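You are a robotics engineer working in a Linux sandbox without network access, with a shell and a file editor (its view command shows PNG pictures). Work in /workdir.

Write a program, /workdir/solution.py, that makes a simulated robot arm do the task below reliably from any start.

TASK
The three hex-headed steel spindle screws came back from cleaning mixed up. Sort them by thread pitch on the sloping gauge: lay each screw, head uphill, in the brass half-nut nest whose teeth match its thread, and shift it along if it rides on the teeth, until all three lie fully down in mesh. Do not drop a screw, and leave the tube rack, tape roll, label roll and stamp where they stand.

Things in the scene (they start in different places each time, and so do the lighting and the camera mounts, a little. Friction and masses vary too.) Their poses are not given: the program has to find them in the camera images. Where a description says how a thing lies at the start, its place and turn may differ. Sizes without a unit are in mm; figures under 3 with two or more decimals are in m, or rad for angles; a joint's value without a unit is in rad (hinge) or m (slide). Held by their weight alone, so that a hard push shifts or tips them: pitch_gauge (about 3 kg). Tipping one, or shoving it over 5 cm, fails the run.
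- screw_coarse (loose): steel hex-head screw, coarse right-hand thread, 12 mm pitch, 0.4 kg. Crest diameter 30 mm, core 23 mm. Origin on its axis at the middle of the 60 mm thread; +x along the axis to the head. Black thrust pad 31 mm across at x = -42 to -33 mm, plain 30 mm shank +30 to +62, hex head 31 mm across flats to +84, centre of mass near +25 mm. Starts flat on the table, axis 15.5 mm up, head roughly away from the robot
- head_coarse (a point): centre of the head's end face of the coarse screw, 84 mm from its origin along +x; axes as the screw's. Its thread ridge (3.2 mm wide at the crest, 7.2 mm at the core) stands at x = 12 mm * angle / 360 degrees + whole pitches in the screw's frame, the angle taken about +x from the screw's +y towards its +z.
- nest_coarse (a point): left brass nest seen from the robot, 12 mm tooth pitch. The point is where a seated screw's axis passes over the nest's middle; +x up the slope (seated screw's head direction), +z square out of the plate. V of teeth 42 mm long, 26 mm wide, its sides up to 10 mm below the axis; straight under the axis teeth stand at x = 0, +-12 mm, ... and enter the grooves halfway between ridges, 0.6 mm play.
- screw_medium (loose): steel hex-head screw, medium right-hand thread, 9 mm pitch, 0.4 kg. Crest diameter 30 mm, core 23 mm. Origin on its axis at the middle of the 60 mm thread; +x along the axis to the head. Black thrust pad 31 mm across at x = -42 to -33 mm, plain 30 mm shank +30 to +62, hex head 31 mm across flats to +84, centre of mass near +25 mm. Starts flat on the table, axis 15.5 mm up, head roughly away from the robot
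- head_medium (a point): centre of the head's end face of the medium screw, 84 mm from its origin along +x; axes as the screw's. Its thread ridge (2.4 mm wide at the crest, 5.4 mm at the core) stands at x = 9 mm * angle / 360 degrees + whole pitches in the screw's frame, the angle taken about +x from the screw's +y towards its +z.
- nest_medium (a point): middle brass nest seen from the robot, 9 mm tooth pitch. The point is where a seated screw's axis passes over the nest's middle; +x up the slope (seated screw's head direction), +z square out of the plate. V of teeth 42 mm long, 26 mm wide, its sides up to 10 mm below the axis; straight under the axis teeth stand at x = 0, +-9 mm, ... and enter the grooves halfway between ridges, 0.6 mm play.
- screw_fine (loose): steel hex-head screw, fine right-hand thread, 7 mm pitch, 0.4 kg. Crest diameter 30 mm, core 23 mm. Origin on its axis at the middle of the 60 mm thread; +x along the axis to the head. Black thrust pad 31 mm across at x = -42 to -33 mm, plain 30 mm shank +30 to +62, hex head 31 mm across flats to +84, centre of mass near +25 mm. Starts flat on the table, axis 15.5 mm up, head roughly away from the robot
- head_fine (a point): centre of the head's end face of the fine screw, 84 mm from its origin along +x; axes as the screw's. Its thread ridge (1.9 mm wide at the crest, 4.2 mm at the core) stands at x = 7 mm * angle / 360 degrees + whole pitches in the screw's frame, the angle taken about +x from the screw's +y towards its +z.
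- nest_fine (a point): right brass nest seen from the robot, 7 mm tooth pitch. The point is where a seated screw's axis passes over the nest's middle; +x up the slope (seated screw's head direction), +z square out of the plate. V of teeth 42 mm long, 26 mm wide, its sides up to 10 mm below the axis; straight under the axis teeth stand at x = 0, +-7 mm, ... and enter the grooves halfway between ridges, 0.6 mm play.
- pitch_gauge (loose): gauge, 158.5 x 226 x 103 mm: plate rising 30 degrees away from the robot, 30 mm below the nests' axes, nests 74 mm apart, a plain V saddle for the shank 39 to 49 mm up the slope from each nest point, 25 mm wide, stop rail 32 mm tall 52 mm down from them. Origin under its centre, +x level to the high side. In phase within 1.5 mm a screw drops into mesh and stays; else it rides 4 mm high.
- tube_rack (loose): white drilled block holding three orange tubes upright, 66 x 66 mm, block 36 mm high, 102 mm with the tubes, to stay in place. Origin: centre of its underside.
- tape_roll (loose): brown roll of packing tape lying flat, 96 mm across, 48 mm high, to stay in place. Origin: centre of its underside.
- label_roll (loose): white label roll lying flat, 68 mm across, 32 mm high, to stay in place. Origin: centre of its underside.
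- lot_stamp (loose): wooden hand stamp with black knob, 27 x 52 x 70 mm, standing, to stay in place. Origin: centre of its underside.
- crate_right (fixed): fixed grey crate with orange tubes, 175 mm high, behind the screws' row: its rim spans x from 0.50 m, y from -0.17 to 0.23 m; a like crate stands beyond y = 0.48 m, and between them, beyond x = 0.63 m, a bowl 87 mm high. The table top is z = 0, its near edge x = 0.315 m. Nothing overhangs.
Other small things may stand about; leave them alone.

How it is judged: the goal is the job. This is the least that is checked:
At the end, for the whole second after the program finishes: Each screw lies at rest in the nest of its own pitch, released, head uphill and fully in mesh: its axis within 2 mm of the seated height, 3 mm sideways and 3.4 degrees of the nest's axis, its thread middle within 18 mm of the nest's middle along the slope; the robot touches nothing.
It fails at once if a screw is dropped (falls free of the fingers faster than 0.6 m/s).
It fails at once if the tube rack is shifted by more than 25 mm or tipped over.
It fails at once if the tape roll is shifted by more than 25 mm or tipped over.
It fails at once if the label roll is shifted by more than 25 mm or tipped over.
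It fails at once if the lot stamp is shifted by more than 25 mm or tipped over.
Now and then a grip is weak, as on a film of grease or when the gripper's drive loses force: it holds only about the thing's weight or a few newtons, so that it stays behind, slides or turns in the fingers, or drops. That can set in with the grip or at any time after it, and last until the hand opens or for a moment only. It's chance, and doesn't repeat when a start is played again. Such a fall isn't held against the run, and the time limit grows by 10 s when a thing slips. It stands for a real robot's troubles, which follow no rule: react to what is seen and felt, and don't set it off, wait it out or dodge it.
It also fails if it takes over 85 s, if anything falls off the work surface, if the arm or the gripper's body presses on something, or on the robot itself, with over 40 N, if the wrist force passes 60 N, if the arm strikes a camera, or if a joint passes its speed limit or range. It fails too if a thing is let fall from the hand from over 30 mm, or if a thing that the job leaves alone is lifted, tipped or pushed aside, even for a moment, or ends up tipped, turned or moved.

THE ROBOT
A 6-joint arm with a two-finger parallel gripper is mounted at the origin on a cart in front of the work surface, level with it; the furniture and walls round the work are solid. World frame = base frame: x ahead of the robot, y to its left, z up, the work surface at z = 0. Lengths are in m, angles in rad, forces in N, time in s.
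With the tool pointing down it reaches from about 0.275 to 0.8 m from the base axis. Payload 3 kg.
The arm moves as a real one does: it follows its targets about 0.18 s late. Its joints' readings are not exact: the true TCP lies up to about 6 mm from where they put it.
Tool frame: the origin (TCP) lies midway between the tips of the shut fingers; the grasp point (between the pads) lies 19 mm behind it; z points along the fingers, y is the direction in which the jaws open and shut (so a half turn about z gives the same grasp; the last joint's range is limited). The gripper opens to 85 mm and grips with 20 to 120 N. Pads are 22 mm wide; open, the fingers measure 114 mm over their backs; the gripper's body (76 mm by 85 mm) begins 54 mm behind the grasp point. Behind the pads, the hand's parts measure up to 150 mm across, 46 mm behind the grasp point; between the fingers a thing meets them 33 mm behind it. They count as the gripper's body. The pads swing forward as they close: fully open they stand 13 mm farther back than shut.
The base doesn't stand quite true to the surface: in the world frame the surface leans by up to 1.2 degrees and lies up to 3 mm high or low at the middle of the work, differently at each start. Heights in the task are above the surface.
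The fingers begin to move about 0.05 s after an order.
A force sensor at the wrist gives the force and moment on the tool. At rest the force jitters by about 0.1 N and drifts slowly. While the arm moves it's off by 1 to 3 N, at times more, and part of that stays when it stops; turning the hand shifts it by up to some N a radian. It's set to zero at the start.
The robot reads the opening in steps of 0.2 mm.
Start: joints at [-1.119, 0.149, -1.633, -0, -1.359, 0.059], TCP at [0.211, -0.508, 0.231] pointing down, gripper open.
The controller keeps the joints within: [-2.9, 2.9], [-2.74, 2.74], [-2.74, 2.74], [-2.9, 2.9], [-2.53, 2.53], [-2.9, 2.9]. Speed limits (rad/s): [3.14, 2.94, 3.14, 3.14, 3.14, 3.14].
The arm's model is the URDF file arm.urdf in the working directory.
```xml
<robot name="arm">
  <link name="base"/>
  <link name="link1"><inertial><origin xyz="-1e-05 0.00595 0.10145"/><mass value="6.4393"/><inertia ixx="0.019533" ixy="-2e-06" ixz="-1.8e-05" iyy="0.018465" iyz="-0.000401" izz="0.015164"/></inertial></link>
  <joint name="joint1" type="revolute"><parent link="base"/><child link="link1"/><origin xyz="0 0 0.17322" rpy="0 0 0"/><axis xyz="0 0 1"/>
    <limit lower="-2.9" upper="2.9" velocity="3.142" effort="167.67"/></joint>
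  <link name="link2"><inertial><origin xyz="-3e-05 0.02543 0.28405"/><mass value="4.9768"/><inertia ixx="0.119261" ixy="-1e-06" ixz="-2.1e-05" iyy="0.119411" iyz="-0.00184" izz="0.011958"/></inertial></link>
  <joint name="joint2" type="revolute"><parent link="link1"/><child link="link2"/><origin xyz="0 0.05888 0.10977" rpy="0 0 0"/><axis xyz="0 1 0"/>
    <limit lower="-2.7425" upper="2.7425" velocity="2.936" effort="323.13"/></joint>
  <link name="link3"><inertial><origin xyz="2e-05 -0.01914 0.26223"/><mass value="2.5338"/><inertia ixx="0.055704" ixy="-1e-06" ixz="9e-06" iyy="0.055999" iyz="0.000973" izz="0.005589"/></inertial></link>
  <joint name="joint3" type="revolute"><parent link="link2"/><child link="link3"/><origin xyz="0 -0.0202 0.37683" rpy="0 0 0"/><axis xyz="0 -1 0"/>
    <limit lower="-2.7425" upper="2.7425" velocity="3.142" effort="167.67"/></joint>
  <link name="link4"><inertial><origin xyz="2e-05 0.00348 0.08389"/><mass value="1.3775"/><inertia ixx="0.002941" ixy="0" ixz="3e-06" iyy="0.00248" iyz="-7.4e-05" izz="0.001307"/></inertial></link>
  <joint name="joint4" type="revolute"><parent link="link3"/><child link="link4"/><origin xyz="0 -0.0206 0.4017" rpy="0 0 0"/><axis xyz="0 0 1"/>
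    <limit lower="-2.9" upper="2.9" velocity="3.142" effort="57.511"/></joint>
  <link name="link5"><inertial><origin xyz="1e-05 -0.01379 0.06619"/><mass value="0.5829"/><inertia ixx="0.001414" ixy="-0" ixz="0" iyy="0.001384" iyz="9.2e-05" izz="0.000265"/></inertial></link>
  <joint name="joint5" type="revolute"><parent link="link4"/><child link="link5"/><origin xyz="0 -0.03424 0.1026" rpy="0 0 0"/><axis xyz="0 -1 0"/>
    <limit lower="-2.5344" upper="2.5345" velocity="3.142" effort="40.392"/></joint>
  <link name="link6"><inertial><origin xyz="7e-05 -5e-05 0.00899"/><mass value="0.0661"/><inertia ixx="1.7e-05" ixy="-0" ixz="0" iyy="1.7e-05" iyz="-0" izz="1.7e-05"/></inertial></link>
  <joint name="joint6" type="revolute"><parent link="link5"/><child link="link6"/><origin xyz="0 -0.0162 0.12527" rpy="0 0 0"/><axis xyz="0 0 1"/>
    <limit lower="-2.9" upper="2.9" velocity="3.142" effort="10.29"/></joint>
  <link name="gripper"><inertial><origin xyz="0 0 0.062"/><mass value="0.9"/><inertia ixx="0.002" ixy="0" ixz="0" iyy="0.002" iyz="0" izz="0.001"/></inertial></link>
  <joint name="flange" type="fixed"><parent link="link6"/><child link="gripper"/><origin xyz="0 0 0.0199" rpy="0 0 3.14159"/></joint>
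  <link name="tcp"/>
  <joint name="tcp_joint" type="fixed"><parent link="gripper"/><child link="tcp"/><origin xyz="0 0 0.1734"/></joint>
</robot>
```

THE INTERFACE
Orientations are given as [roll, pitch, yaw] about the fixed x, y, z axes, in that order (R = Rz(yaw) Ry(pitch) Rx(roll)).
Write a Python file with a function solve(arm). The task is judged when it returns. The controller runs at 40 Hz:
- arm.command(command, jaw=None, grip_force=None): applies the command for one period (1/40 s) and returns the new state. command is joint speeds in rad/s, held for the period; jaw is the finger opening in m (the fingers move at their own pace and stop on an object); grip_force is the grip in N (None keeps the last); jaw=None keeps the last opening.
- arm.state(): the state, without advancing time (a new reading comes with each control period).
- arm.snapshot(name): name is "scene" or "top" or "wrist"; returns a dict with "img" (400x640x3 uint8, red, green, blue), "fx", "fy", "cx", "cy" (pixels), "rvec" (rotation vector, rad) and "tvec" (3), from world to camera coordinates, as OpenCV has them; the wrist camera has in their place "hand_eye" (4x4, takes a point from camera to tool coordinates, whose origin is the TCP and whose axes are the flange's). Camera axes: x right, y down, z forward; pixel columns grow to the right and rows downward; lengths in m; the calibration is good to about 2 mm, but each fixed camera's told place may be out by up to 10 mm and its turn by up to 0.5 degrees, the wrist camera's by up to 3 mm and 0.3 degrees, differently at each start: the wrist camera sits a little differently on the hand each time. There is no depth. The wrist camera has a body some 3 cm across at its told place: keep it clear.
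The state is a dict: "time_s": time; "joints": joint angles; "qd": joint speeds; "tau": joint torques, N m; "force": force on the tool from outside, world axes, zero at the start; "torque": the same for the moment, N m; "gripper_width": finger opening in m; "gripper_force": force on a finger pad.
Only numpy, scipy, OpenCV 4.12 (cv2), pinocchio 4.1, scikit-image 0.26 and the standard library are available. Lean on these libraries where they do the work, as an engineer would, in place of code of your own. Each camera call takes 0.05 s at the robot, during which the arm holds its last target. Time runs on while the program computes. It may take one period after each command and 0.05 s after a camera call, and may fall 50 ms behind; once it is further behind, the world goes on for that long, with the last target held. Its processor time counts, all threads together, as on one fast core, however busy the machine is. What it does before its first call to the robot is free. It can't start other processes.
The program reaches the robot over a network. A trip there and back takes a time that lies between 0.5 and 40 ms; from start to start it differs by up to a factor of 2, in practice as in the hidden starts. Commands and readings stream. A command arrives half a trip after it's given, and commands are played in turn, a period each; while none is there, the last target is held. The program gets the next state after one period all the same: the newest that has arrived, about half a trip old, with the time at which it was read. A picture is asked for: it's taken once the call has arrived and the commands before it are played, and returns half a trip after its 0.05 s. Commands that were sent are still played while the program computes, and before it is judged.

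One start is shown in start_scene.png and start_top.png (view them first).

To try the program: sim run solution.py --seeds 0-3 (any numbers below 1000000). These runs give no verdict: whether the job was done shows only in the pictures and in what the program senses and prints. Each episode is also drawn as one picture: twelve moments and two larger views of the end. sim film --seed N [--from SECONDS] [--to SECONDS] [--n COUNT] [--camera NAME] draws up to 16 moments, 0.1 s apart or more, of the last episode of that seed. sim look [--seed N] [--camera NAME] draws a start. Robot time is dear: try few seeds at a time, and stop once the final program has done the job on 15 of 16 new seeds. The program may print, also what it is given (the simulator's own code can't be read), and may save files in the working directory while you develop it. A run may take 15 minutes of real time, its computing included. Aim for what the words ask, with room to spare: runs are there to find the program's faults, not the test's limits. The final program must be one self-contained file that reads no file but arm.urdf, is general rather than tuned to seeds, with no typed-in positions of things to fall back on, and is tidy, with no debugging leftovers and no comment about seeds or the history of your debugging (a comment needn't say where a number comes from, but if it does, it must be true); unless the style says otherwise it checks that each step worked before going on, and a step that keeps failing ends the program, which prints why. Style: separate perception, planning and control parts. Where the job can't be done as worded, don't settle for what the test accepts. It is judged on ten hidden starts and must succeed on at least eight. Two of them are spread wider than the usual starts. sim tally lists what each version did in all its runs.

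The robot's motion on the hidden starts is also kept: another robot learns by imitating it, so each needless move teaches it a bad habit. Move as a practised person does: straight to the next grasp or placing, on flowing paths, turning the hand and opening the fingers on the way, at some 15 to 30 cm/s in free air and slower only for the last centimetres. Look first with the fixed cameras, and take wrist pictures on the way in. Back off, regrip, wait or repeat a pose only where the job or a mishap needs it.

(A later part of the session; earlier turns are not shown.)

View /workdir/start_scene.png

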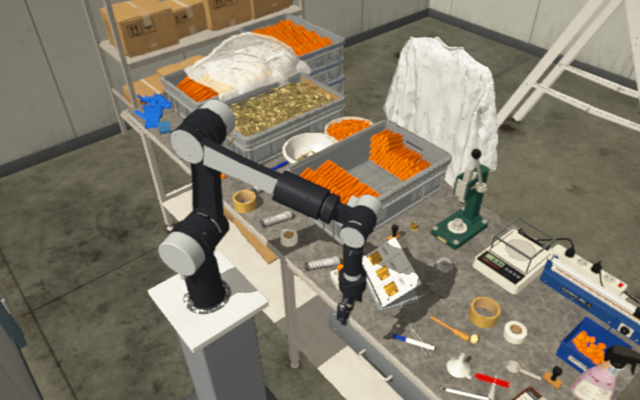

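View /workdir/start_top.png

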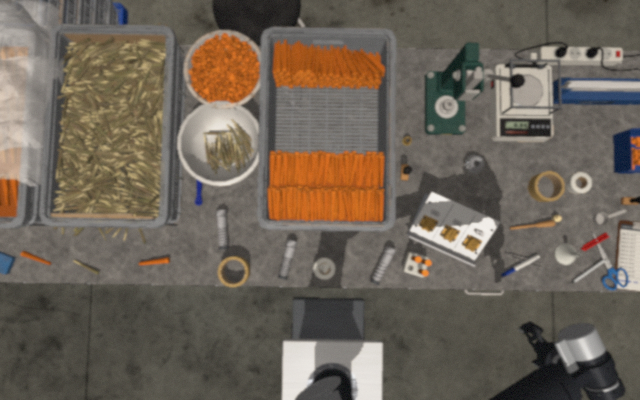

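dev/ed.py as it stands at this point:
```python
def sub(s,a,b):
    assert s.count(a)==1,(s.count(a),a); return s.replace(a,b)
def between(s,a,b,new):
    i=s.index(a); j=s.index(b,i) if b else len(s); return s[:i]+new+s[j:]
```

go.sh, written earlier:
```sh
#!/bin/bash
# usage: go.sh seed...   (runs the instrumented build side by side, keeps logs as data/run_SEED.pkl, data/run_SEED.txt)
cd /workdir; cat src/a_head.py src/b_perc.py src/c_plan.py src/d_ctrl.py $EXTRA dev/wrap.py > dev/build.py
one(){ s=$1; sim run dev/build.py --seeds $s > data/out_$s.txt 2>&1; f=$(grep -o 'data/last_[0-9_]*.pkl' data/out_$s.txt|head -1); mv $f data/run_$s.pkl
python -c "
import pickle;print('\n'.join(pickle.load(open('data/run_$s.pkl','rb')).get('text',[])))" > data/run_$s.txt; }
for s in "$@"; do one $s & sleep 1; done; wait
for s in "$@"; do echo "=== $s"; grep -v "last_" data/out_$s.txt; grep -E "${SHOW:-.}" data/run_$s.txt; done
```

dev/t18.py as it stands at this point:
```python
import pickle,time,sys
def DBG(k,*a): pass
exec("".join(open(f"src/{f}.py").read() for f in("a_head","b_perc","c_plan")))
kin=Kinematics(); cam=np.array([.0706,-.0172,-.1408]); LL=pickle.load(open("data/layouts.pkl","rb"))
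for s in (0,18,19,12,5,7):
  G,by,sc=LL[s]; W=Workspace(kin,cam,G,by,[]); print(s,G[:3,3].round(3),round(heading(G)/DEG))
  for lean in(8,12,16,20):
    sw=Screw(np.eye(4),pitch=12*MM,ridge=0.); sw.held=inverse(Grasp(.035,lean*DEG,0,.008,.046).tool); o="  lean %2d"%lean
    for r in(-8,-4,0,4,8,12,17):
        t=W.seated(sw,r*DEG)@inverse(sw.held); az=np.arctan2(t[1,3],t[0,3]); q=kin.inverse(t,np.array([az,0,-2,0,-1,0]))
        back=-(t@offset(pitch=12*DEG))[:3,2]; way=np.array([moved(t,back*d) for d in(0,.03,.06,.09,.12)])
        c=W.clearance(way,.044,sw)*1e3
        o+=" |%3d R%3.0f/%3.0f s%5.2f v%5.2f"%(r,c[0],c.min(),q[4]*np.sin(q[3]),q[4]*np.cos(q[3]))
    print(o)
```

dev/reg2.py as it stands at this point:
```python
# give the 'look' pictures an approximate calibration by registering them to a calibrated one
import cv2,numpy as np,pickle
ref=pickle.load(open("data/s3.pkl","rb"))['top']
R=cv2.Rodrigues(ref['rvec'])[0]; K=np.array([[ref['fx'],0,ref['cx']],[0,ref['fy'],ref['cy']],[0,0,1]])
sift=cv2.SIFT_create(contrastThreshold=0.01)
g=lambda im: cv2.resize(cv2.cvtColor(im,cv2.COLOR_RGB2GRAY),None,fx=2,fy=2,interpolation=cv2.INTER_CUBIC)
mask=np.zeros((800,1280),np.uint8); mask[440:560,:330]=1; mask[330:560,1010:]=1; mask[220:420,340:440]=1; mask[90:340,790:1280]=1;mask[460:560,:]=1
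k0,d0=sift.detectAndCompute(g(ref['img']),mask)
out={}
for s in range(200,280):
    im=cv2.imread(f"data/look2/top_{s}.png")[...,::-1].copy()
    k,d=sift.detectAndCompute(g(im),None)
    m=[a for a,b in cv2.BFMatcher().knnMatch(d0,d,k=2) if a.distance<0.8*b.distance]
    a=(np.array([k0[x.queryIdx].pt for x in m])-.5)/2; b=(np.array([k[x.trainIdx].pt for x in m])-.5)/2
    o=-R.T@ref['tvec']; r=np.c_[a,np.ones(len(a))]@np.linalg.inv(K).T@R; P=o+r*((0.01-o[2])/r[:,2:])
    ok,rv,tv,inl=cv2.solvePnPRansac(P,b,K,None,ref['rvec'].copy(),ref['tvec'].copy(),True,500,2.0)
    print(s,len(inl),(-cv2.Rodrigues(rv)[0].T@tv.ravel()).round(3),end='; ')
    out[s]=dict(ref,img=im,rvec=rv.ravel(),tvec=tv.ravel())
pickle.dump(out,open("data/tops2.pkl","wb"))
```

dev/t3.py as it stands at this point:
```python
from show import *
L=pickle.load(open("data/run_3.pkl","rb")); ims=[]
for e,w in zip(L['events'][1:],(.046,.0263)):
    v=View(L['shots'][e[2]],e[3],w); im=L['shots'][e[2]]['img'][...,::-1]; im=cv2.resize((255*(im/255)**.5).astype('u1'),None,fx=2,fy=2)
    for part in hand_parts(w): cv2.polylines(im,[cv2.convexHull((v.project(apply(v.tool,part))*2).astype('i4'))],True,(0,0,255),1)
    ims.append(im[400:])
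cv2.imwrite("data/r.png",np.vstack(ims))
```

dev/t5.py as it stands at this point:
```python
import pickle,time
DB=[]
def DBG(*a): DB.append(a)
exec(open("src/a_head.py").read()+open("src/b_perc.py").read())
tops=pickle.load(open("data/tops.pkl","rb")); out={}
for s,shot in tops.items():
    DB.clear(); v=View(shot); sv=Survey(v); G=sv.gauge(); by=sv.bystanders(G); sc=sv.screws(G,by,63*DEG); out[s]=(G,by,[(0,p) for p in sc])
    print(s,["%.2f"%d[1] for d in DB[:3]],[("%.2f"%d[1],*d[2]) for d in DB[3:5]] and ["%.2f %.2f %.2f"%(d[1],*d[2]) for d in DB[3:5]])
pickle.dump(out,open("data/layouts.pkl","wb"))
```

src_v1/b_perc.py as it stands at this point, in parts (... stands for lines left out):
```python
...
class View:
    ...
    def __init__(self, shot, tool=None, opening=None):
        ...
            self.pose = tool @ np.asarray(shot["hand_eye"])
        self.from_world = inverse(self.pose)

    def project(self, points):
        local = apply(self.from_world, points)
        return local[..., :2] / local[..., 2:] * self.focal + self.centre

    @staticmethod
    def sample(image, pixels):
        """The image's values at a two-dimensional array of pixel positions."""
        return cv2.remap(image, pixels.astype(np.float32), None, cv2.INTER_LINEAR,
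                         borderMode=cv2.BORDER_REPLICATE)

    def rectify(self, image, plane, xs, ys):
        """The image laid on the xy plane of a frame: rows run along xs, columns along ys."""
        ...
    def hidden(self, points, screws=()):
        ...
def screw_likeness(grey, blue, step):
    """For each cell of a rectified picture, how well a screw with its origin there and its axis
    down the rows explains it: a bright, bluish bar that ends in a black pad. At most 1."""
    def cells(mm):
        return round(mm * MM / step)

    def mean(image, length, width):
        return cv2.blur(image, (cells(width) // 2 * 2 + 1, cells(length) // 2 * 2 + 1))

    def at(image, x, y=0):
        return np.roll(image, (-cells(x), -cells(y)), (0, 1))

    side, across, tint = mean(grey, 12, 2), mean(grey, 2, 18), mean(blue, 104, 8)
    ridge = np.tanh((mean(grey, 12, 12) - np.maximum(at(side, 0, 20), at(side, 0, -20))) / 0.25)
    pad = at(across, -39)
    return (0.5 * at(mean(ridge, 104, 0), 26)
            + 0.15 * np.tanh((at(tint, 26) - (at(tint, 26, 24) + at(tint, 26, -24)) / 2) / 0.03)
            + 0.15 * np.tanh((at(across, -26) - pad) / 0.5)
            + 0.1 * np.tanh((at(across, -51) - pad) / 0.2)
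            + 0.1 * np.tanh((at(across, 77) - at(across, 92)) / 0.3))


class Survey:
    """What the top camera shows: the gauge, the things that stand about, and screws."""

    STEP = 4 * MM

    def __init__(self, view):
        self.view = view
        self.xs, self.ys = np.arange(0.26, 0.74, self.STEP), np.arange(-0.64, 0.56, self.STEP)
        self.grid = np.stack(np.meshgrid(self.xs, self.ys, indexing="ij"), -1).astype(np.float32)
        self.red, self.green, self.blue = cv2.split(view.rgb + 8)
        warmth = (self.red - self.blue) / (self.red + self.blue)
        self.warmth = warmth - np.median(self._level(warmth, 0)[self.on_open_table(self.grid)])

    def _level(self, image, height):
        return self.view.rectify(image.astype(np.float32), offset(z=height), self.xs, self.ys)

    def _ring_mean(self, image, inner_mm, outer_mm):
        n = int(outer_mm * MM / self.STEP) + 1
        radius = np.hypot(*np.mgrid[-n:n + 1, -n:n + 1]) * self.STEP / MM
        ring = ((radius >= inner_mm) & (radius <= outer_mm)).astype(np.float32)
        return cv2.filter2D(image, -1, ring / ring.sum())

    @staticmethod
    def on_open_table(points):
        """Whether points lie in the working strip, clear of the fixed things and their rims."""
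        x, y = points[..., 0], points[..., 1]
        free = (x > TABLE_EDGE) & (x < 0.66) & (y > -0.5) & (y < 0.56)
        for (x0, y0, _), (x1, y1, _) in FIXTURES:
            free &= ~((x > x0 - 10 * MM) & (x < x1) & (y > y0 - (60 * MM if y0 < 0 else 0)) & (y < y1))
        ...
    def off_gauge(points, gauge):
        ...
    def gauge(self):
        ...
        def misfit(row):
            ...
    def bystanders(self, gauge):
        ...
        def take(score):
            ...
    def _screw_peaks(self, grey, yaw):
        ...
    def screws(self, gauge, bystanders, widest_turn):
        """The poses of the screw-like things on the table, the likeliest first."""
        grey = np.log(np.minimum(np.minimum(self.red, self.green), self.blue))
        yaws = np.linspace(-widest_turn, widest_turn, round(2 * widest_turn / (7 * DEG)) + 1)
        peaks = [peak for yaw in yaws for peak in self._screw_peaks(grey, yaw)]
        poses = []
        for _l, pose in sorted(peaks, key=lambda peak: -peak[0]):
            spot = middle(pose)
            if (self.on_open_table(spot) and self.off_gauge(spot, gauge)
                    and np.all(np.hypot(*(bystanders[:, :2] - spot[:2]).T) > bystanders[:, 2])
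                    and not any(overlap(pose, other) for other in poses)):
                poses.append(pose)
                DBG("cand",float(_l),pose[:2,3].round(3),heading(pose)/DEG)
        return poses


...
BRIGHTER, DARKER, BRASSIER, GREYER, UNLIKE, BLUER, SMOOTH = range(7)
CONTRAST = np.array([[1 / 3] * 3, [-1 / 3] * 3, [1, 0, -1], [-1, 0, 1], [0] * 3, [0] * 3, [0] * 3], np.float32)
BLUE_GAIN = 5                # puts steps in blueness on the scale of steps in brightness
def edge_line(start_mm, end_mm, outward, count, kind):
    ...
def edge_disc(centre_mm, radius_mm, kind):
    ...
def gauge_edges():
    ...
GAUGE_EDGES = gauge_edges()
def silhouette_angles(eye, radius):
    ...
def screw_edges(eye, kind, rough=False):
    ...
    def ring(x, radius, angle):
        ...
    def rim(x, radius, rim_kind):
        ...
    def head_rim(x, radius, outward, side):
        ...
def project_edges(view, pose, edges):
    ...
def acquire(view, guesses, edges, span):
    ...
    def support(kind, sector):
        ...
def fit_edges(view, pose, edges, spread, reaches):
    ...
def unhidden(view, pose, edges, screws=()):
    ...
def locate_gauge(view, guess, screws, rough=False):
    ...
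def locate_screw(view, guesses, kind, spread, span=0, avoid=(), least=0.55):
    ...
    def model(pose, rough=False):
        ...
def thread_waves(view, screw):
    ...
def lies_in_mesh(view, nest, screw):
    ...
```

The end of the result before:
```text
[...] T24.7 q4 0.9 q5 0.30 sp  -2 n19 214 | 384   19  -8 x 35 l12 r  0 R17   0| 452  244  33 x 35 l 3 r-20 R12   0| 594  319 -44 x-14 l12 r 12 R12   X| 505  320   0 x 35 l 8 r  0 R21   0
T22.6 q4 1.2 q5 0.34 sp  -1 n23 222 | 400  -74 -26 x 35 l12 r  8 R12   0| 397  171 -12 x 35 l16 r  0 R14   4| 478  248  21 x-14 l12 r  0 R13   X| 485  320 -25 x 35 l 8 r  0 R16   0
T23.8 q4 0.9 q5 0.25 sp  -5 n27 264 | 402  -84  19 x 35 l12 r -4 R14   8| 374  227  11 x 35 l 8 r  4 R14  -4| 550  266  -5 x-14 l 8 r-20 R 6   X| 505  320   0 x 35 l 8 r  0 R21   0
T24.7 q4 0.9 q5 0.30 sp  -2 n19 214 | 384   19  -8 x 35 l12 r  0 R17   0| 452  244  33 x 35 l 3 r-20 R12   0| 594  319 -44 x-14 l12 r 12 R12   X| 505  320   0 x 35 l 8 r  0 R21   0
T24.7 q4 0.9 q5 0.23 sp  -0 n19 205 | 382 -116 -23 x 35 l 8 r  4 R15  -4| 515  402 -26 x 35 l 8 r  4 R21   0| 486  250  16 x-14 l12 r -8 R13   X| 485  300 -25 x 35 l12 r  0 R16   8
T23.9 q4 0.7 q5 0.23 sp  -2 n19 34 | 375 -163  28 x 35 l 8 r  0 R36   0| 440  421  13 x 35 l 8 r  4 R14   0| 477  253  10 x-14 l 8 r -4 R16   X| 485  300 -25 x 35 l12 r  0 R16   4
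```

```bash
cd /workdir && cat > dev/t25.py <<'EOF'
import pickle,sys
CAND=[]
def DBG(k,*a):
    if k=='cand': CAND.append(a)
exec("".join(open(f"src/{f}.py").read() for f in("a_head","b_perc")))
T=pickle.load(open('data/tops2.pkl','rb')); ims=[]
for s in (200,257,258):
    CAND.clear(); sh=T[s]; err=misplacement(View(sh),CRATE_EDGES,(10*MM,10*MM,.1*MM)); v=View(sh,misplacement=err); S=Survey(v); g=S.gauge(); by=S.bystanders(g); sc=list(S.screws(g,by,91*DEG))
    print(s,CAND)
    grey = np.log(np.minimum(np.minimum(S.red, S.green), S.blue))
    print([(round(float(a),2),middle(p)[:2].round(3),round(heading(p)/DEG)) for y in np.arange(-45,46,7) for a,p in S._screw_peaks(grey,y*DEG) if middle(p)[1]>.35 and middle(p)[0]<.6])
    z=4; im=cv2.resize(sh['img'][...,::-1],None,fx=z,fy=z,interpolation=cv2.INTER_CUBIC)
    I=lambda p:tuple(np.round((v.project(p)+.5)*z).astype(int).tolist())
    for p in sc: cv2.line(im,I(apply(p,(-.042,0,0))),I(apply(p,(.084,0,0))),(0,0,255),1); cv2.circle(im,I(apply(p,(.084,0,0))),3,(0,255,0),-1)
    ims.append(im[190*z:305*z,110*z:540*z])
cv2.imwrite('data/r.png',np.vstack(ims))
EOF
python dev/t25.py
```

View /workdir/data/r.png

```text
200 [(0.8002691268920898, array([0.397, 0.158]), np.float64(-13.999999999999995)), (0.7061460018157959, array([ 0.39 , -0.067]), np.float64(-13.999999999999995)), (0.5447027683258057, array([ 0.435, -0.294]), np.float64(-35.0)), (0.4759903848171234, array([0.464, 0.477]), np.float64(-28.0)), (0.4518478512763977, array([ 0.348, -0.296]), np.float64(35.0))]
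[(0.54, array([0.517, 0.581]), -38), (0.55, array([0.516, 0.582]), -31), (0.45, array([0.48 , 0.468]), -31), (0.71, array([0.509, 0.455]), -31), (0.5, array([0.451, 0.562]), -24), (0.47, array([0.515, 0.578]), -24), (0.78, array([0.508, 0.454]), -24), (0.47, array([0.455, 0.558]), -17), (0.76, array([0.508, 0.458]), -17), (0.55, array([0.509, 0.456]), -10), (0.6, array([0.568, 0.56 ]), -10), (0.47, array([0.596, 0.559]), -10), (0.67, array([0.569, 0.563]), -3), (0.63, array([0.575, 0.56 ]), 4), (0.49, array([0.575, 0.557]), 11), (0.45, array([0.6  , 0.558]), 11)]
257 [(0.7064365148544312, array([0.46 , 0.422]), np.float64(21.000000000000007)), (0.7058777213096619, array([ 0.383, -0.058]), np.float64(21.000000000000007)), (0.7035738229751587, array([0.374, 0.196]), np.float64(-13.999999999999995)), (0.6415464282035828, array([0.619, 0.241]), np.float64(-6.9999999999999964)), (0.47271254658699036, array([ 0.404, -0.298]), np.float64(-70.0)), (0.4646972119808197, array([ 0.404, -0.244]), np.float64(-13.999999999999995))]
[(0.46, array([0.515, 0.578]), -38), (0.48, array([0.555, 0.557]), -17), (0.57, array([0.564, 0.557]), -10), (0.59, array([0.564, 0.559]), -3), (0.56, array([0.571, 0.556]), 4), (0.65, array([0.478, 0.432]), 11), (0.51, array([0.509, 0.439]), 11), (0.71, array([0.478, 0.43 ]), 18), (0.54, array([0.508, 0.44 ]), 18), (0.71, array([0.477, 0.429]), 25), (0.51, array([0.507, 0.439]), 25), (0.54, array([0.481, 0.429]), 32)]
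258 [(0.8920605778694153, array([0.387, 0.23 ]), np.float64(-6.9999999999999964)), (0.8892433643341064, array([ 0.388, -0.14 ]), np.float64(7.00000000000001)), (0.8214752674102783, array([0.536, 0.309]), np.float64(-35.0)), (0.5965997576713562, array([ 0.357, -0.342]), np.float64(-56.0)), (0.5269536972045898, array([0.337, 0.281]), np.float64(-49.00000000000001)), (0.45804092288017273, array([0.603, 0.237]), np.float64(7.00000000000001))]
[(0.51, array([0.518, 0.576]), -38), (0.5, array([0.512, 0.575]), -31), (0.48, array([0.451, 0.562]), -24), (0.45, array([0.451, 0.559]), -17), (0.48, array([0.555, 0.557]), -17), (0.57, array([0.564, 0.557]), -10), (0.61, array([0.568, 0.555]), -3), (0.57, array([0.575, 0.552]), 4), (0.47, array([0.577, 0.55 ]), 11), (0.45, array([0.594, 0.818]), 39)]
```

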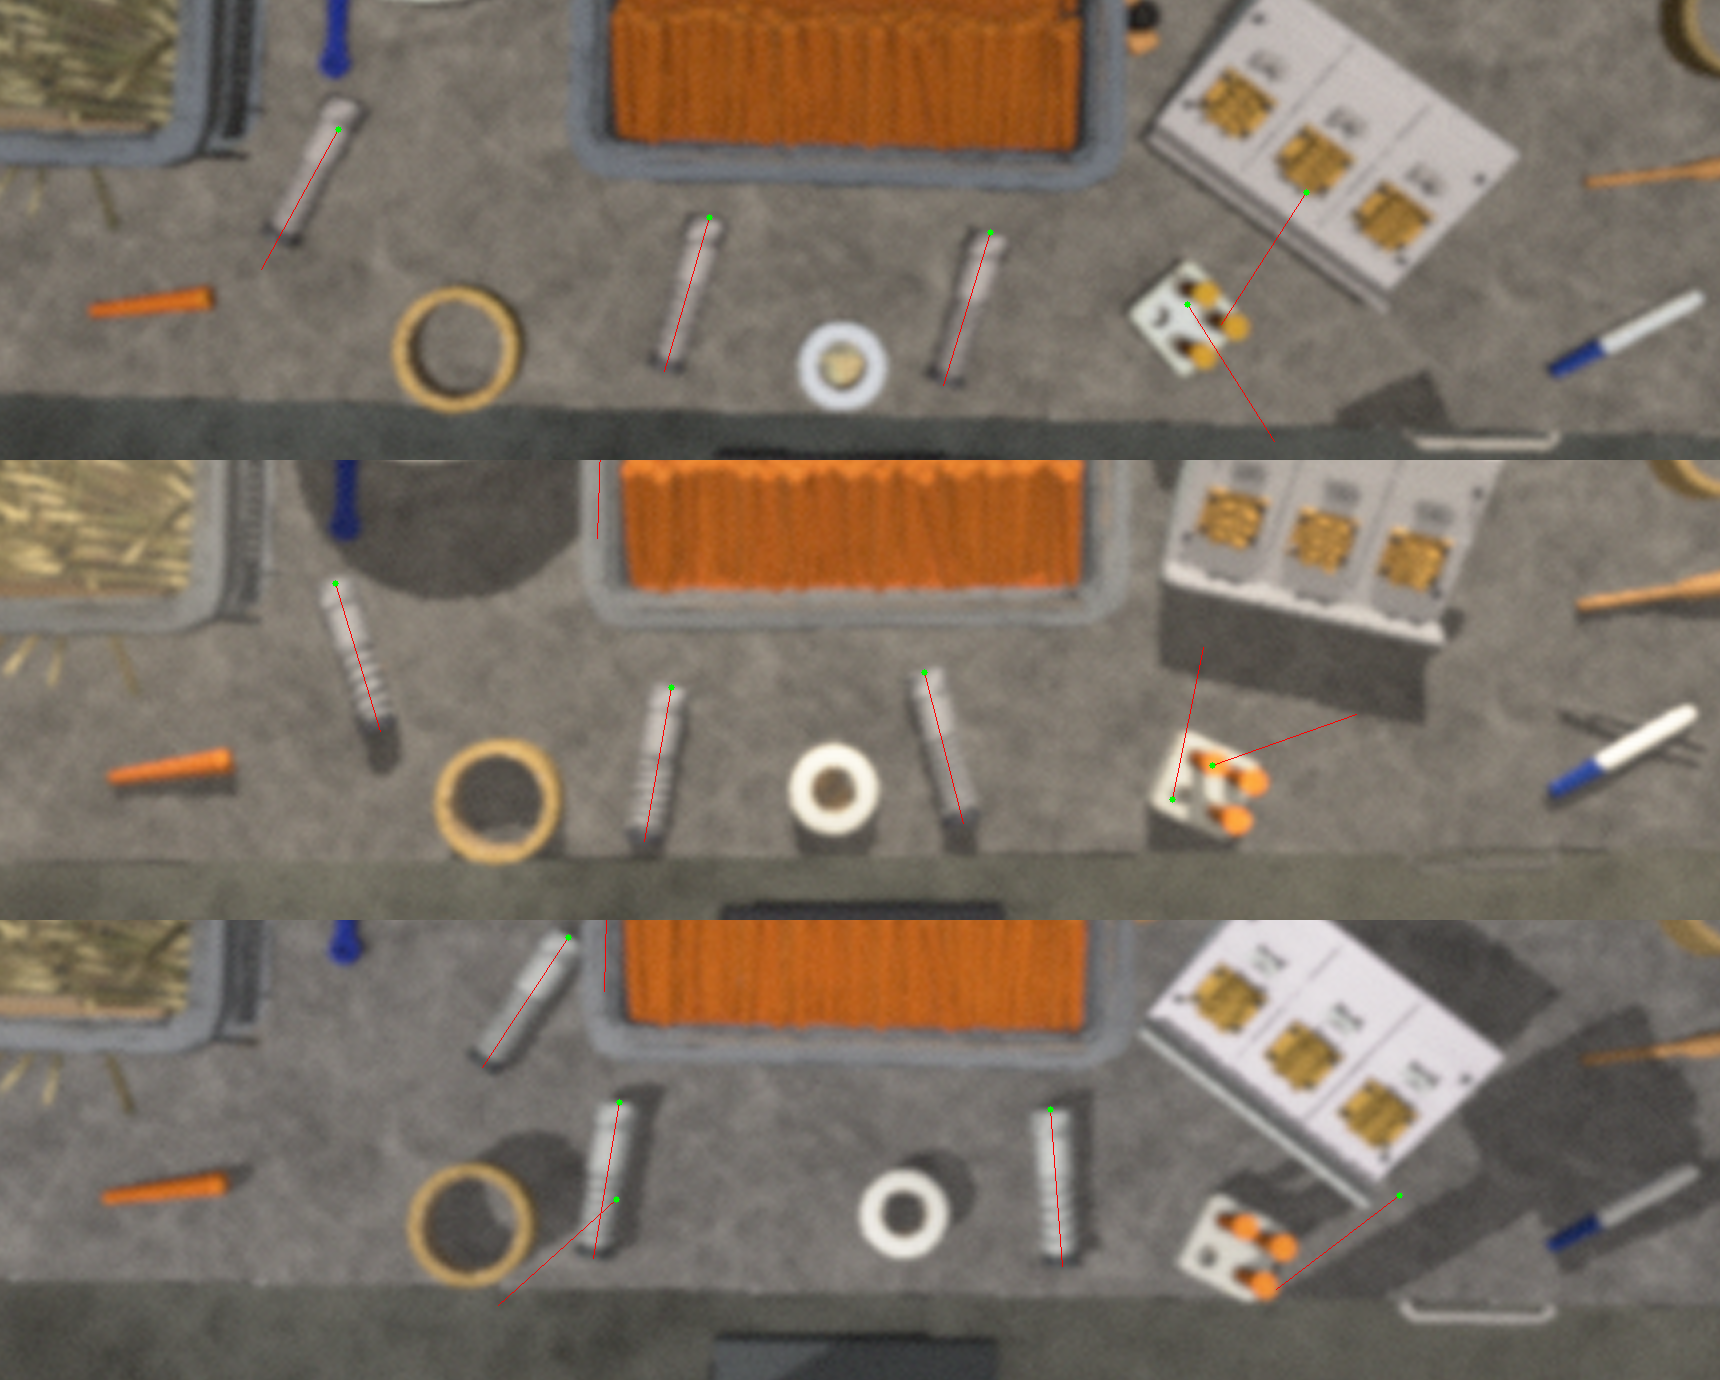

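```bash
cd /workdir && python - <<'EOF'
import pickle,numpy as np,cv2
T=pickle.load(open('data/tops.pkl','rb'))
for s in (0,1,3,12): R=cv2.Rodrigues(np.asarray(T[s]['rvec']))[0]; print(-R.T@np.ravel(T[s]['tvec']))
a,ia=pickle.load(open('data/survey_src.pkl','rb'))
P=np.array([(s,*p[:2,3],np.degrees(np.arctan2(p[1,0],p[0,0]))) for s in a for _,p in a[s][2]])
np.set_printoptions(suppress=True,precision=3)
m=(P[:,1]>.47)&(P[:,2]<.3); print(P[m]); print(P.min(0),P.max(0)); print(P[P[:,2]>.45])
EOF
```

```text
[0.50587336 0.04656907 1.3926752 ]
[0.52311704 0.05440522 1.38320608]
[0.47683757 0.03517153 1.40542704]
[0.46283604 0.05626413 1.41188263]
[[  1.      0.536   0.264   0.27 ]
 [  5.      0.502   0.281   0.932]
 [ 12.      0.488   0.265   2.99 ]
 [ 17.      0.484   0.295  -5.725]
 [ 20.      0.533   0.275  29.829]
 [ 21.      0.552   0.282 -14.704]
 [ 29.      0.524   0.281  -7.241]
 [ 34.      0.477   0.252   9.567]
 [ 38.      0.485   0.249   3.638]
 [ 39.      0.543   0.297 -12.59 ]
 [201.      0.476   0.233  13.817]
 [205.      0.486   0.249  15.685]
 [206.      0.559   0.28   18.901]
 [207.      0.527   0.29  -12.894]
 [208.      0.496   0.266  19.014]
 [209.      0.552   0.271  17.545]
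 [216.      0.478   0.269  10.476]
 [220.      0.493   0.281  10.79 ]
 [222.      0.478   0.247  20.66 ]
 [227.      0.538   0.281   8.187]
 [232.      0.495   0.283  -7.232]
 [233.      0.538   0.286  -3.209]
 [243.      0.471   0.258  13.865]
 [256.      0.489   0.283  16.436]
 [260.      0.54    0.283  17.984]
 [261.      0.496   0.286 -17.793]
 [262.      0.555   0.282 -14.724]
 [264.      0.55    0.265  -5.089]
 [273.      0.507   0.258  23.033]
 [274.      0.542   0.289  -5.333]
 [276.      0.478   0.268  12.501]
 [277.      0.514   0.3   -24.164]
 [278.      0.483   0.292  -5.022]]
[  0.      0.372  -0.296 -54.089] [279.      0.594   0.482  45.973]
[[  0.      0.407   0.463   2.021]
 [  3.      0.393   0.455  40.418]
 [ 11.      0.43    0.45  -12.591]
 [ 32.      0.42    0.466   4.23 ]
 [230.      0.381   0.482  10.749]
 [231.      0.377   0.457  26.754]
 [236.      0.404   0.458  22.302]
 [249.      0.432   0.466  -5.161]
 [256.      0.419   0.451 -21.545]]
```

```bash
cd /workdir && python - <<'EOF'
import sys; sys.path.insert(0,'dev')
from ed import *
s=open('src/b_perc.py').read()
s=between(s,"    @staticmethod\n    def on_open_table(points):","    @staticmethod\n    def off_gauge",'''    def on_open_table(self, points):
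        """Whether points lie in the working strip and are not hidden by the fixed things."""
        x, y, eye = points[..., 0], points[..., 1], self.view.pose[:3, 3]
        free = (x > TABLE_EDGE) & (x < 0.66) & (y > -0.5) & (y < 0.56)
        free &= np.hypot(x - BOWL[0], y - BOWL[1]) > BOWL[2] + 20 * MM
        for low, high in CRATES:
            at_rim = points[..., :2] + (eye[:2] - points[..., :2]) * high[2] / eye[2]
            free &= np.any((at_rim < low[:2]) | (at_rim > high[:2]), axis=-1)
        return free

''')
s=between(s,"            spot = middle(pose)\n            if (self.on_open_table","                    and not any(overlap",'''            axis = apply(pose, np.outer((-25, 21, 65), (MM, 0, 0)))
            beside = np.linalg.norm(bystanders[:, :2] - axis[:, None, :2], axis=-1)
            if (self.on_open_table(pose[:3, 3]) and np.all(self.off_gauge(axis, gauge))
                    and np.all(beside > bystanders[:, 2])
''')
open('src/b_perc.py','w').write(s)
EOF
grep -n "on_open_table" src/*.py; python dev/t24.py src; python - <<'EOF'
import pickle,numpy as np
a,ia=pickle.load(open('/workdir/data/survey_src.pkl','rb')); b,ib=pickle.load(open('/workdir/data/survey_src_v2.pkl','rb'))
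print(len(a),len(b))
for s in a:
    dp=[min(np.linalg.norm(p[:3,3]-q[:3,3]) for _,q in b[s][2])*1e3 for _,p in a[s][2]]
    c=ia[s][2]+[0]; db=np.abs(a[s][1]-b[s][1]).max()*1e3
    if max(dp)>2.5 or c[2]-c[3]<.2 or db>5: print(s,np.round(dp,1),np.round(c[:4],2),db)
print(min(i[2][2] for i in ia.values()),sorted((round(i[2][3],2),s) for s,i in ia.items() if len(i[2])>3)[-8:])
print(sorted((round(i[3],3),s) for s,i in ia.items())[:10])
EOF
python dev/t_plan2.py > /tmp/plan.txt; tail -1 /tmp/plan.txt; grep -E "FAIL| 200 " /tmp/plan.txt
```

```text
src/b_perc.py:97:        self.warmth = warmth - np.median(self._level(warmth, 0)[self.on_open_table(self.grid)])
src/b_perc.py:108:    def on_open_table(self, points):
src/b_perc.py:149:        zone = self.on_open_table(self.grid) & self.off_gauge(self.grid, gauge)
src/b_perc.py:195:            if (self.on_open_table(pose[:3, 3]) and np.all(self.off_gauge(axis, gauge))
120 120
33 [0.3 0.5 0.6] [0.82 0.77 0.69 0.54] 3.9999783039093018
200 [  0.4 318.9   1.1] [0.8  0.78 0.71 0.  ] 0.0
201 [0.5 0.2 0.3] [0.85 0.84 0.84 0.65] 0.0
0.6652289032936096 [(0.53, 258), (0.54, 24), (0.54, 33), (0.54, 267), (0.58, 203), (0.58, 234), (0.61, 271), (0.65, 201)]
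[(np.float32(0.035), 235), (np.float32(0.041), 270), (np.float32(0.043), 209), (np.float32(0.045), 214), (np.float32(0.045), 258), (np.float32(0.046), 19), (np.float32(0.046), 277), (np.float32(0.048), 32), (np.float32(0.048), 33), (np.float32(0.048), 200)]
bad 0
T23.8 q4 1.5 q5 0.13 sp   1 n24 200 | 390  -64 -16 x 35 l12 r  4 R14  -8| 395  158 -15 x 35 l16 r  0 R15  12| 487  464 -24 x-14 l12 r 12 R11   X| 485  380  25 x 35 l 8 r  0 R25   4
T20.1 q4 0.8 q5 0.37 sp   1 n23 230 | 372 -137 -40 x 35 l 8 r  0 R30   0| 418  200  32 x 35 l 8 r  0 R13   0| 381  483  11 x 35 l 8 r  0 R16   0
T20.1 q4 0.8 q5 0.22 sp   0 n32 270 | 388  -67  -1 x 35 l12 r  0 R14  12| 384  200  -7 x 35 l12 r  0 R17   4| 468  335   8 x 35 l 8 r  0 R39   4
```

```bash
cd /workdir && SHOW="screw|check|lower|gauge|waves|grasp|calib" dev/go.sh 103 235
```

```text
=== 103
seed 103: ran (30.41 s, 0.17 s of it while the program computed)
  peaks (forces smoothed over 0.04 s; joint_speed as a share of its limit): {'wrist_N': 14.59, 'joint_speed': 0.5}
  printed:
    8.7 s: the screw of 7 mm pitch lies in mesh.
    17.8 s: the screw of 9 mm pitch lies in mesh.
    28.6 s: the screw of 12 mm pitch lies in mesh.
seed 103 drawn, picture: /workdir/pics/film_36_103.png
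1 run
  0.00  2.08 calib  [0.20654419 1.25339463 1.58774785] 1.000
  0.00  2.21 calib  [ 2.64762528e+00  1.56861248e+01 -6.96319512e-03] 1.000
  0.00  2.81 grasp  x=35 lean=8 roll=0 d=8.0 w=46 room=21.0 cost=0.0
  0.00  2.83 grasp  x=35 lean=12 roll=0 d=8.0 w=46 room=13.0 cost=0.6
  0.00  2.83 grasp  x=35 lean=8 roll=0 d=8.0 w=46 room=13.8 cost=0.0
  0.00  2.85 grasp  x=35 lean=8 roll=0 d=8.0 w=46 room=13.8 cost=0.0
  2.33  3.03 screw  [ 382.9  -75.6    8.4 |   0.0   0.1 -40.9] n=72 m=1.00
  2.33  3.03 waves  12:0.17@-0.20 9:0.01@-2.26 7:0.57@-0.06
  2.33  3.04 grasp  x=35 lean=8 roll=0 d=8.0 w=46 room=18.9 cost=0.0
  2.76  3.10 screw  [ 383.2  -76.3    7.9 |   0.0   0.1 -40.5] n=77 m=0.99
  2.76  3.10 waves  12:0.06@3.17 9:0.07@-4.17 7:0.60@0.15
  4.42  3.46 screw  [ 381.5  -78.7   31.2 |  -0.5   0.1 -40.1] n=42 m=0.98
  6.03  3.59 screw  [ 451.5 -395.9  155.9 |  -0.4 -27.1 -17.1] n=58 m=0.93
  6.03  3.64 gauge  [ 497.7 -361.6   72.3 |   0.7 -29.9 -15.7] n=247 m=0.94
  6.65  3.73 screw  [ 465.6 -429.9   93.2 |   0.4 -29.9 -15.6] n=56 m=0.91
  6.65  3.74 gauge  [ 497.7 -359.7   73.7 |   0.7 -29.8 -15.9] n=266 m=0.87
  7.91  3.84 lower  -1.410 0.615 13.334
  8.61  3.94 gauge  [ 496.9 -359.5   75.0 |   0.7 -30.0 -15.8] n=292 m=0.92
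  8.61  3.99 screw  [ 475.2 -430.5   73.1 |   0.3 -30.0 -15.6] n=70 m=0.91
  8.61  3.99 check  [  -2.3   -0.2    0.0 |  -0.3   0.0   0.2] p=7 ridge=0.00 wave=0.36 e=-1.19 ends=-0.52
  8.61  4.02 grasp  x=35 lean=12 roll=0 d=8.0 w=46 room=18.6 cost=0.4
 10.82  4.26 screw  [ 389.6  110.8    8.0 |  -0.0   0.0   8.7] n=67 m=1.00
 10.82  4.26 waves  12:0.06@-1.11 9:0.60@0.08 7:0.00@-1.15
 10.82  4.29 grasp  x=35 lean=12 roll=0 d=8.0 w=46 room=17.1 cost=0.4
 11.21  4.37 screw  [ 390.2  110.4    7.5 |  -0.0   0.0   8.8] n=77 m=1.00
 11.21  4.37 waves  12:0.03@5.32 9:0.62@0.08 7:0.05@-3.20
 12.88  4.83 screw  [ 389.2  107.8   30.6 |  -0.5   0.3   9.1] n=40 m=1.00
 15.06  4.99 screw  [ 460.8 -325.3  168.5 |   0.1 -26.5 -13.4] n=57 m=0.93
 15.06  4.99 gauge  [ 498.0 -361.5   71.9 |   0.8 -30.0 -15.9] n=149 m=0.97
 15.78  5.15 screw  [ 484.7 -357.8   94.2 |   0.4 -30.0 -15.3] n=56 m=0.93
 15.78  5.16 gauge  [ 497.5 -360.0   72.6 |   0.8 -30.0 -15.8] n=160 m=0.97
 17.03  5.28 lower  -1.310 0.578 20.563
 17.73  5.38 gauge  [ 496.7 -359.8   74.1 |   0.8 -30.0 -15.8] n=163 m=0.96
 17.73  5.41 screw  [ 494.4 -359.4   72.8 |   0.3 -30.0 -15.6] n=70 m=0.90
 17.73  5.41 check  [  -2.6   -0.2    0.0 |  -0.5   0.0   0.2] p=9 ridge=0.00 wave=0.34 e=-1.06 ends=-0.39
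 17.73  5.43 grasp  x=35 lean=8 roll=0 d=8.0 w=46 room=21.0 cost=0.0
 20.77  5.70 screw  [ 391.5  409.2    8.8 |   0.0   0.0   4.7] n=68 m=1.00
 20.77  5.70 waves  12:0.61@-0.38 9:0.03@-2.60 7:0.07@0.82
 20.77  5.72 grasp  x=35 lean=8 roll=0 d=8.0 w=46 room=20.2 cost=0.0
 21.16  5.80 screw  [ 392.0  409.5    8.4 |   0.0   0.0   4.9] n=77 m=1.00
 21.16  5.80 waves  12:0.59@0.06 9:0.08@0.39 7:0.03@-1.53
 22.82  6.25 screw  [ 392.1  406.5   30.6 |  -0.7  -0.0   5.3] n=40 m=1.00
 25.78  6.48 screw  [ 474.2 -260.3  171.9 |   0.3 -26.5 -14.1] n=56 m=0.82
 25.78  6.49 gauge  [ 496.9 -361.4   72.0 |   1.1 -30.1 -15.9] n=130 m=0.95
 26.50  6.60 screw  [ 504.7 -287.4   96.7 |   0.6 -30.4 -15.6] n=56 m=0.93
 26.50  6.61 gauge  [ 496.1 -360.4   72.5 |   0.9 -29.9 -15.8] n=114 m=0.96
 27.81  6.72 lower  -1.758 0.647 15.414
 28.51  6.82 gauge  [ 495.3 -360.3   73.6 |   0.9 -29.9 -15.9] n=152 m=0.99
 28.51  6.84 screw  [ 511.9 -288.2   72.7 |   0.8 -29.9 -15.7] n=70 m=0.89
 28.51  6.84 check  [  -3.7   -0.1    0.0 |  -0.0  -0.0   0.1] p=12 ridge=0.00 wave=0.41 e=-1.20 ends=-0.66
=== 235
seed 235: ran (28.14 s, 0.36 s of it while the program computed)
  peaks (forces smoothed over 0.04 s; joint_speed as a share of its limit): {'wrist_N': 11.3, 'joint_speed': 0.64}
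  printed:
    7.2 s: the screw of 12 mm pitch lies in mesh.
    15.8 s: the screw of 9 mm pitch lies in mesh.
    26.3 s: the screw of 7 mm pitch lies in mesh.
seed 235 drawn, picture: /workdir/pics/film_37_235.png
1 run
  0.00  1.75 calib  [ 1.05834309 -2.29386507  0.96725541] 1.000
  0.00  1.83 calib  [1.38765711e+01 8.19939436e-02 4.94667366e-03] 0.970
  0.00  2.75 grasp  x=35 lean=16 roll=0 d=8.0 w=46 room=16.6 cost=1.8
  0.00  2.79 grasp  x=35 lean=8 roll=12 d=7.2 w=46 room=11.5 cost=2.7
  0.00  2.81 grasp  x=35 lean=8 roll=-4 d=8.0 w=46 room=19.6 cost=0.2
  0.00  2.87 grasp  x=35 lean=8 roll=12 d=7.2 w=46 room=11.5 cost=2.7
  1.98  3.24 screw  [ 381.9 -220.5   12.8 |   0.0   0.0 -16.9] n=70 m=1.00
  1.98  3.24 waves  12:0.57@-0.18 9:0.02@3.75 7:0.07@1.08
  1.98  3.26 grasp  x=35 lean=8 roll=12 d=7.2 w=46 room=12.6 cost=2.1
  2.43  3.36 screw  [ 381.8 -220.9   13.7 |   0.0   0.0 -16.9] n=77 m=0.99
  2.43  3.36 waves  12:0.59@-0.21 9:0.03@-0.61 7:0.03@-0.03
  4.09  3.52 screw  [ 381.8 -218.9   36.6 |   0.4   0.2 -17.1] n=41 m=1.00
  5.03  3.61 screw  [ 519.4 -282.4  149.0 | -13.4 -25.2 -34.6] n=57 m=0.93
  5.03  3.67 gauge  [ 512.0 -361.2   73.2 |   0.7 -28.6 -38.1] n=270 m=0.93
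  5.69  3.75 screw  [ 553.6 -292.3  101.6 | -15.1 -29.2 -37.9] n=57 m=0.95
  5.69  3.75 gauge  [ 510.6 -361.2   72.5 |   0.9 -28.5 -37.9] n=225 m=0.84
  6.48  3.81 lower  2.484 0.235 6.590
  7.18  3.89 gauge  [ 509.8 -360.5   74.4 |   0.8 -28.4 -38.0] n=261 m=0.89
  7.18  3.92 screw  [ 551.9 -300.0   73.7 | -17.0 -28.2 -37.5] n=70 m=0.93
  7.18  3.93 check  [  -3.9   -0.5    0.2 | -17.6   0.2   0.4] p=12 ridge=0.00 wave=0.36 e=-1.36 ends=-0.31
  7.18  3.97 grasp  x=35 lean=16 roll=0 d=8.0 w=46 room=16.4 cost=1.8
  9.03  4.17 screw  [ 396.9   69.6   14.6 |   0.0  -0.0   0.0] n=74 m=0.97
  9.03  4.17 waves  12:0.08@0.38 9:0.57@0.37 7:0.04@2.20
  9.03  4.20 grasp  x=35 lean=16 roll=0 d=8.0 w=46 room=17.1 cost=1.8
  9.39  4.27 screw  [ 397.5   68.2   15.5 |   0.0  -0.0  -0.1] n=77 m=0.99
  9.39  4.27 waves  12:0.03@4.90 9:0.60@0.23 7:0.06@-1.71
 11.06  4.62 screw  [ 394.6   64.9   42.7 |  -0.3  -0.3  -0.3] n=42 m=1.00
 13.03  4.76 screw  [ 475.8 -322.5  158.4 |   8.1 -24.8 -35.0] n=58 m=0.86
 13.03  4.77 gauge  [ 513.8 -360.5   71.8 |   1.0 -28.5 -38.0] n=169 m=0.99
 13.74  4.87 screw  [ 503.2 -351.9   92.4 |   8.8 -28.3 -37.6] n=58 m=0.81
 13.74  4.88 gauge  [ 513.2 -358.9   72.6 |   1.1 -28.4 -37.8] n=137 m=0.98
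 15.00  4.99 lower  -1.402 0.672 17.629
 15.70  5.06 gauge  [ 513.3 -358.9   72.2 |   1.0 -28.4 -37.9] n=166 m=0.98
 15.70  5.09 screw  [ 511.5 -358.2   71.1 |   8.4 -28.4 -37.4] n=70 m=0.83
 15.70  5.09 check  [  -2.1   -0.5   -0.0 |   7.6  -0.0   0.4] p=9 ridge=0.00 wave=0.42 e=-0.89 ends=-0.07
 15.70  5.11 grasp  x=35 lean=8 roll=-4 d=8.0 w=46 room=15.5 cost=0.2
 18.66  5.44 screw  [ 543.8  301.4   19.3 |   0.0  -0.0   3.5] n=77 m=1.00
 18.66  5.45 waves  12:0.10@-4.36 9:0.11@-3.15 7:0.54@0.31
 18.66  5.47 grasp  x=35 lean=8 roll=-8 d=8.0 w=46 room=16.7 cost=0.8
 19.04  5.55 screw  [ 544.2  302.1   20.7 |   0.0  -0.0   3.7] n=77 m=1.00
 19.04  5.55 waves  12:0.01@-1.73 9:0.03@-4.07 7:0.57@0.19
 20.70  5.87 screw  [ 538.8  300.7   42.4 |  -0.4  -0.1   3.5] n=39 m=1.00
 23.93  6.09 screw  [ 442.4 -370.3  157.0 |   8.3 -26.0 -35.3] n=53 m=0.91
 23.93  6.10 gauge  [ 513.5 -361.5   72.2 |   0.8 -28.5 -38.1] n=186 m=1.00
 24.62  6.19 screw  [ 460.6 -414.0   94.2 |   8.8 -28.6 -38.0] n=53 m=0.92
 24.62  6.19 gauge  [ 512.9 -359.6   72.4 |   0.9 -28.2 -38.0] n=134 m=0.98
 25.54  6.27 lower  1.545 -0.126 11.720
 26.24  6.36 gauge  [ 512.2 -359.1   74.3 |   0.9 -28.3 -37.9] n=203 m=1.00
 26.24  6.39 screw  [ 465.8 -416.8   72.4 |   7.6 -28.3 -37.9] n=64 m=0.98
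 26.24  6.39 check  [  -1.9   -0.1    0.1 |   6.7  -0.0  -0.0] p=7 ridge=0.00 wave=0.33 e=-1.10 ends=-0.29
```

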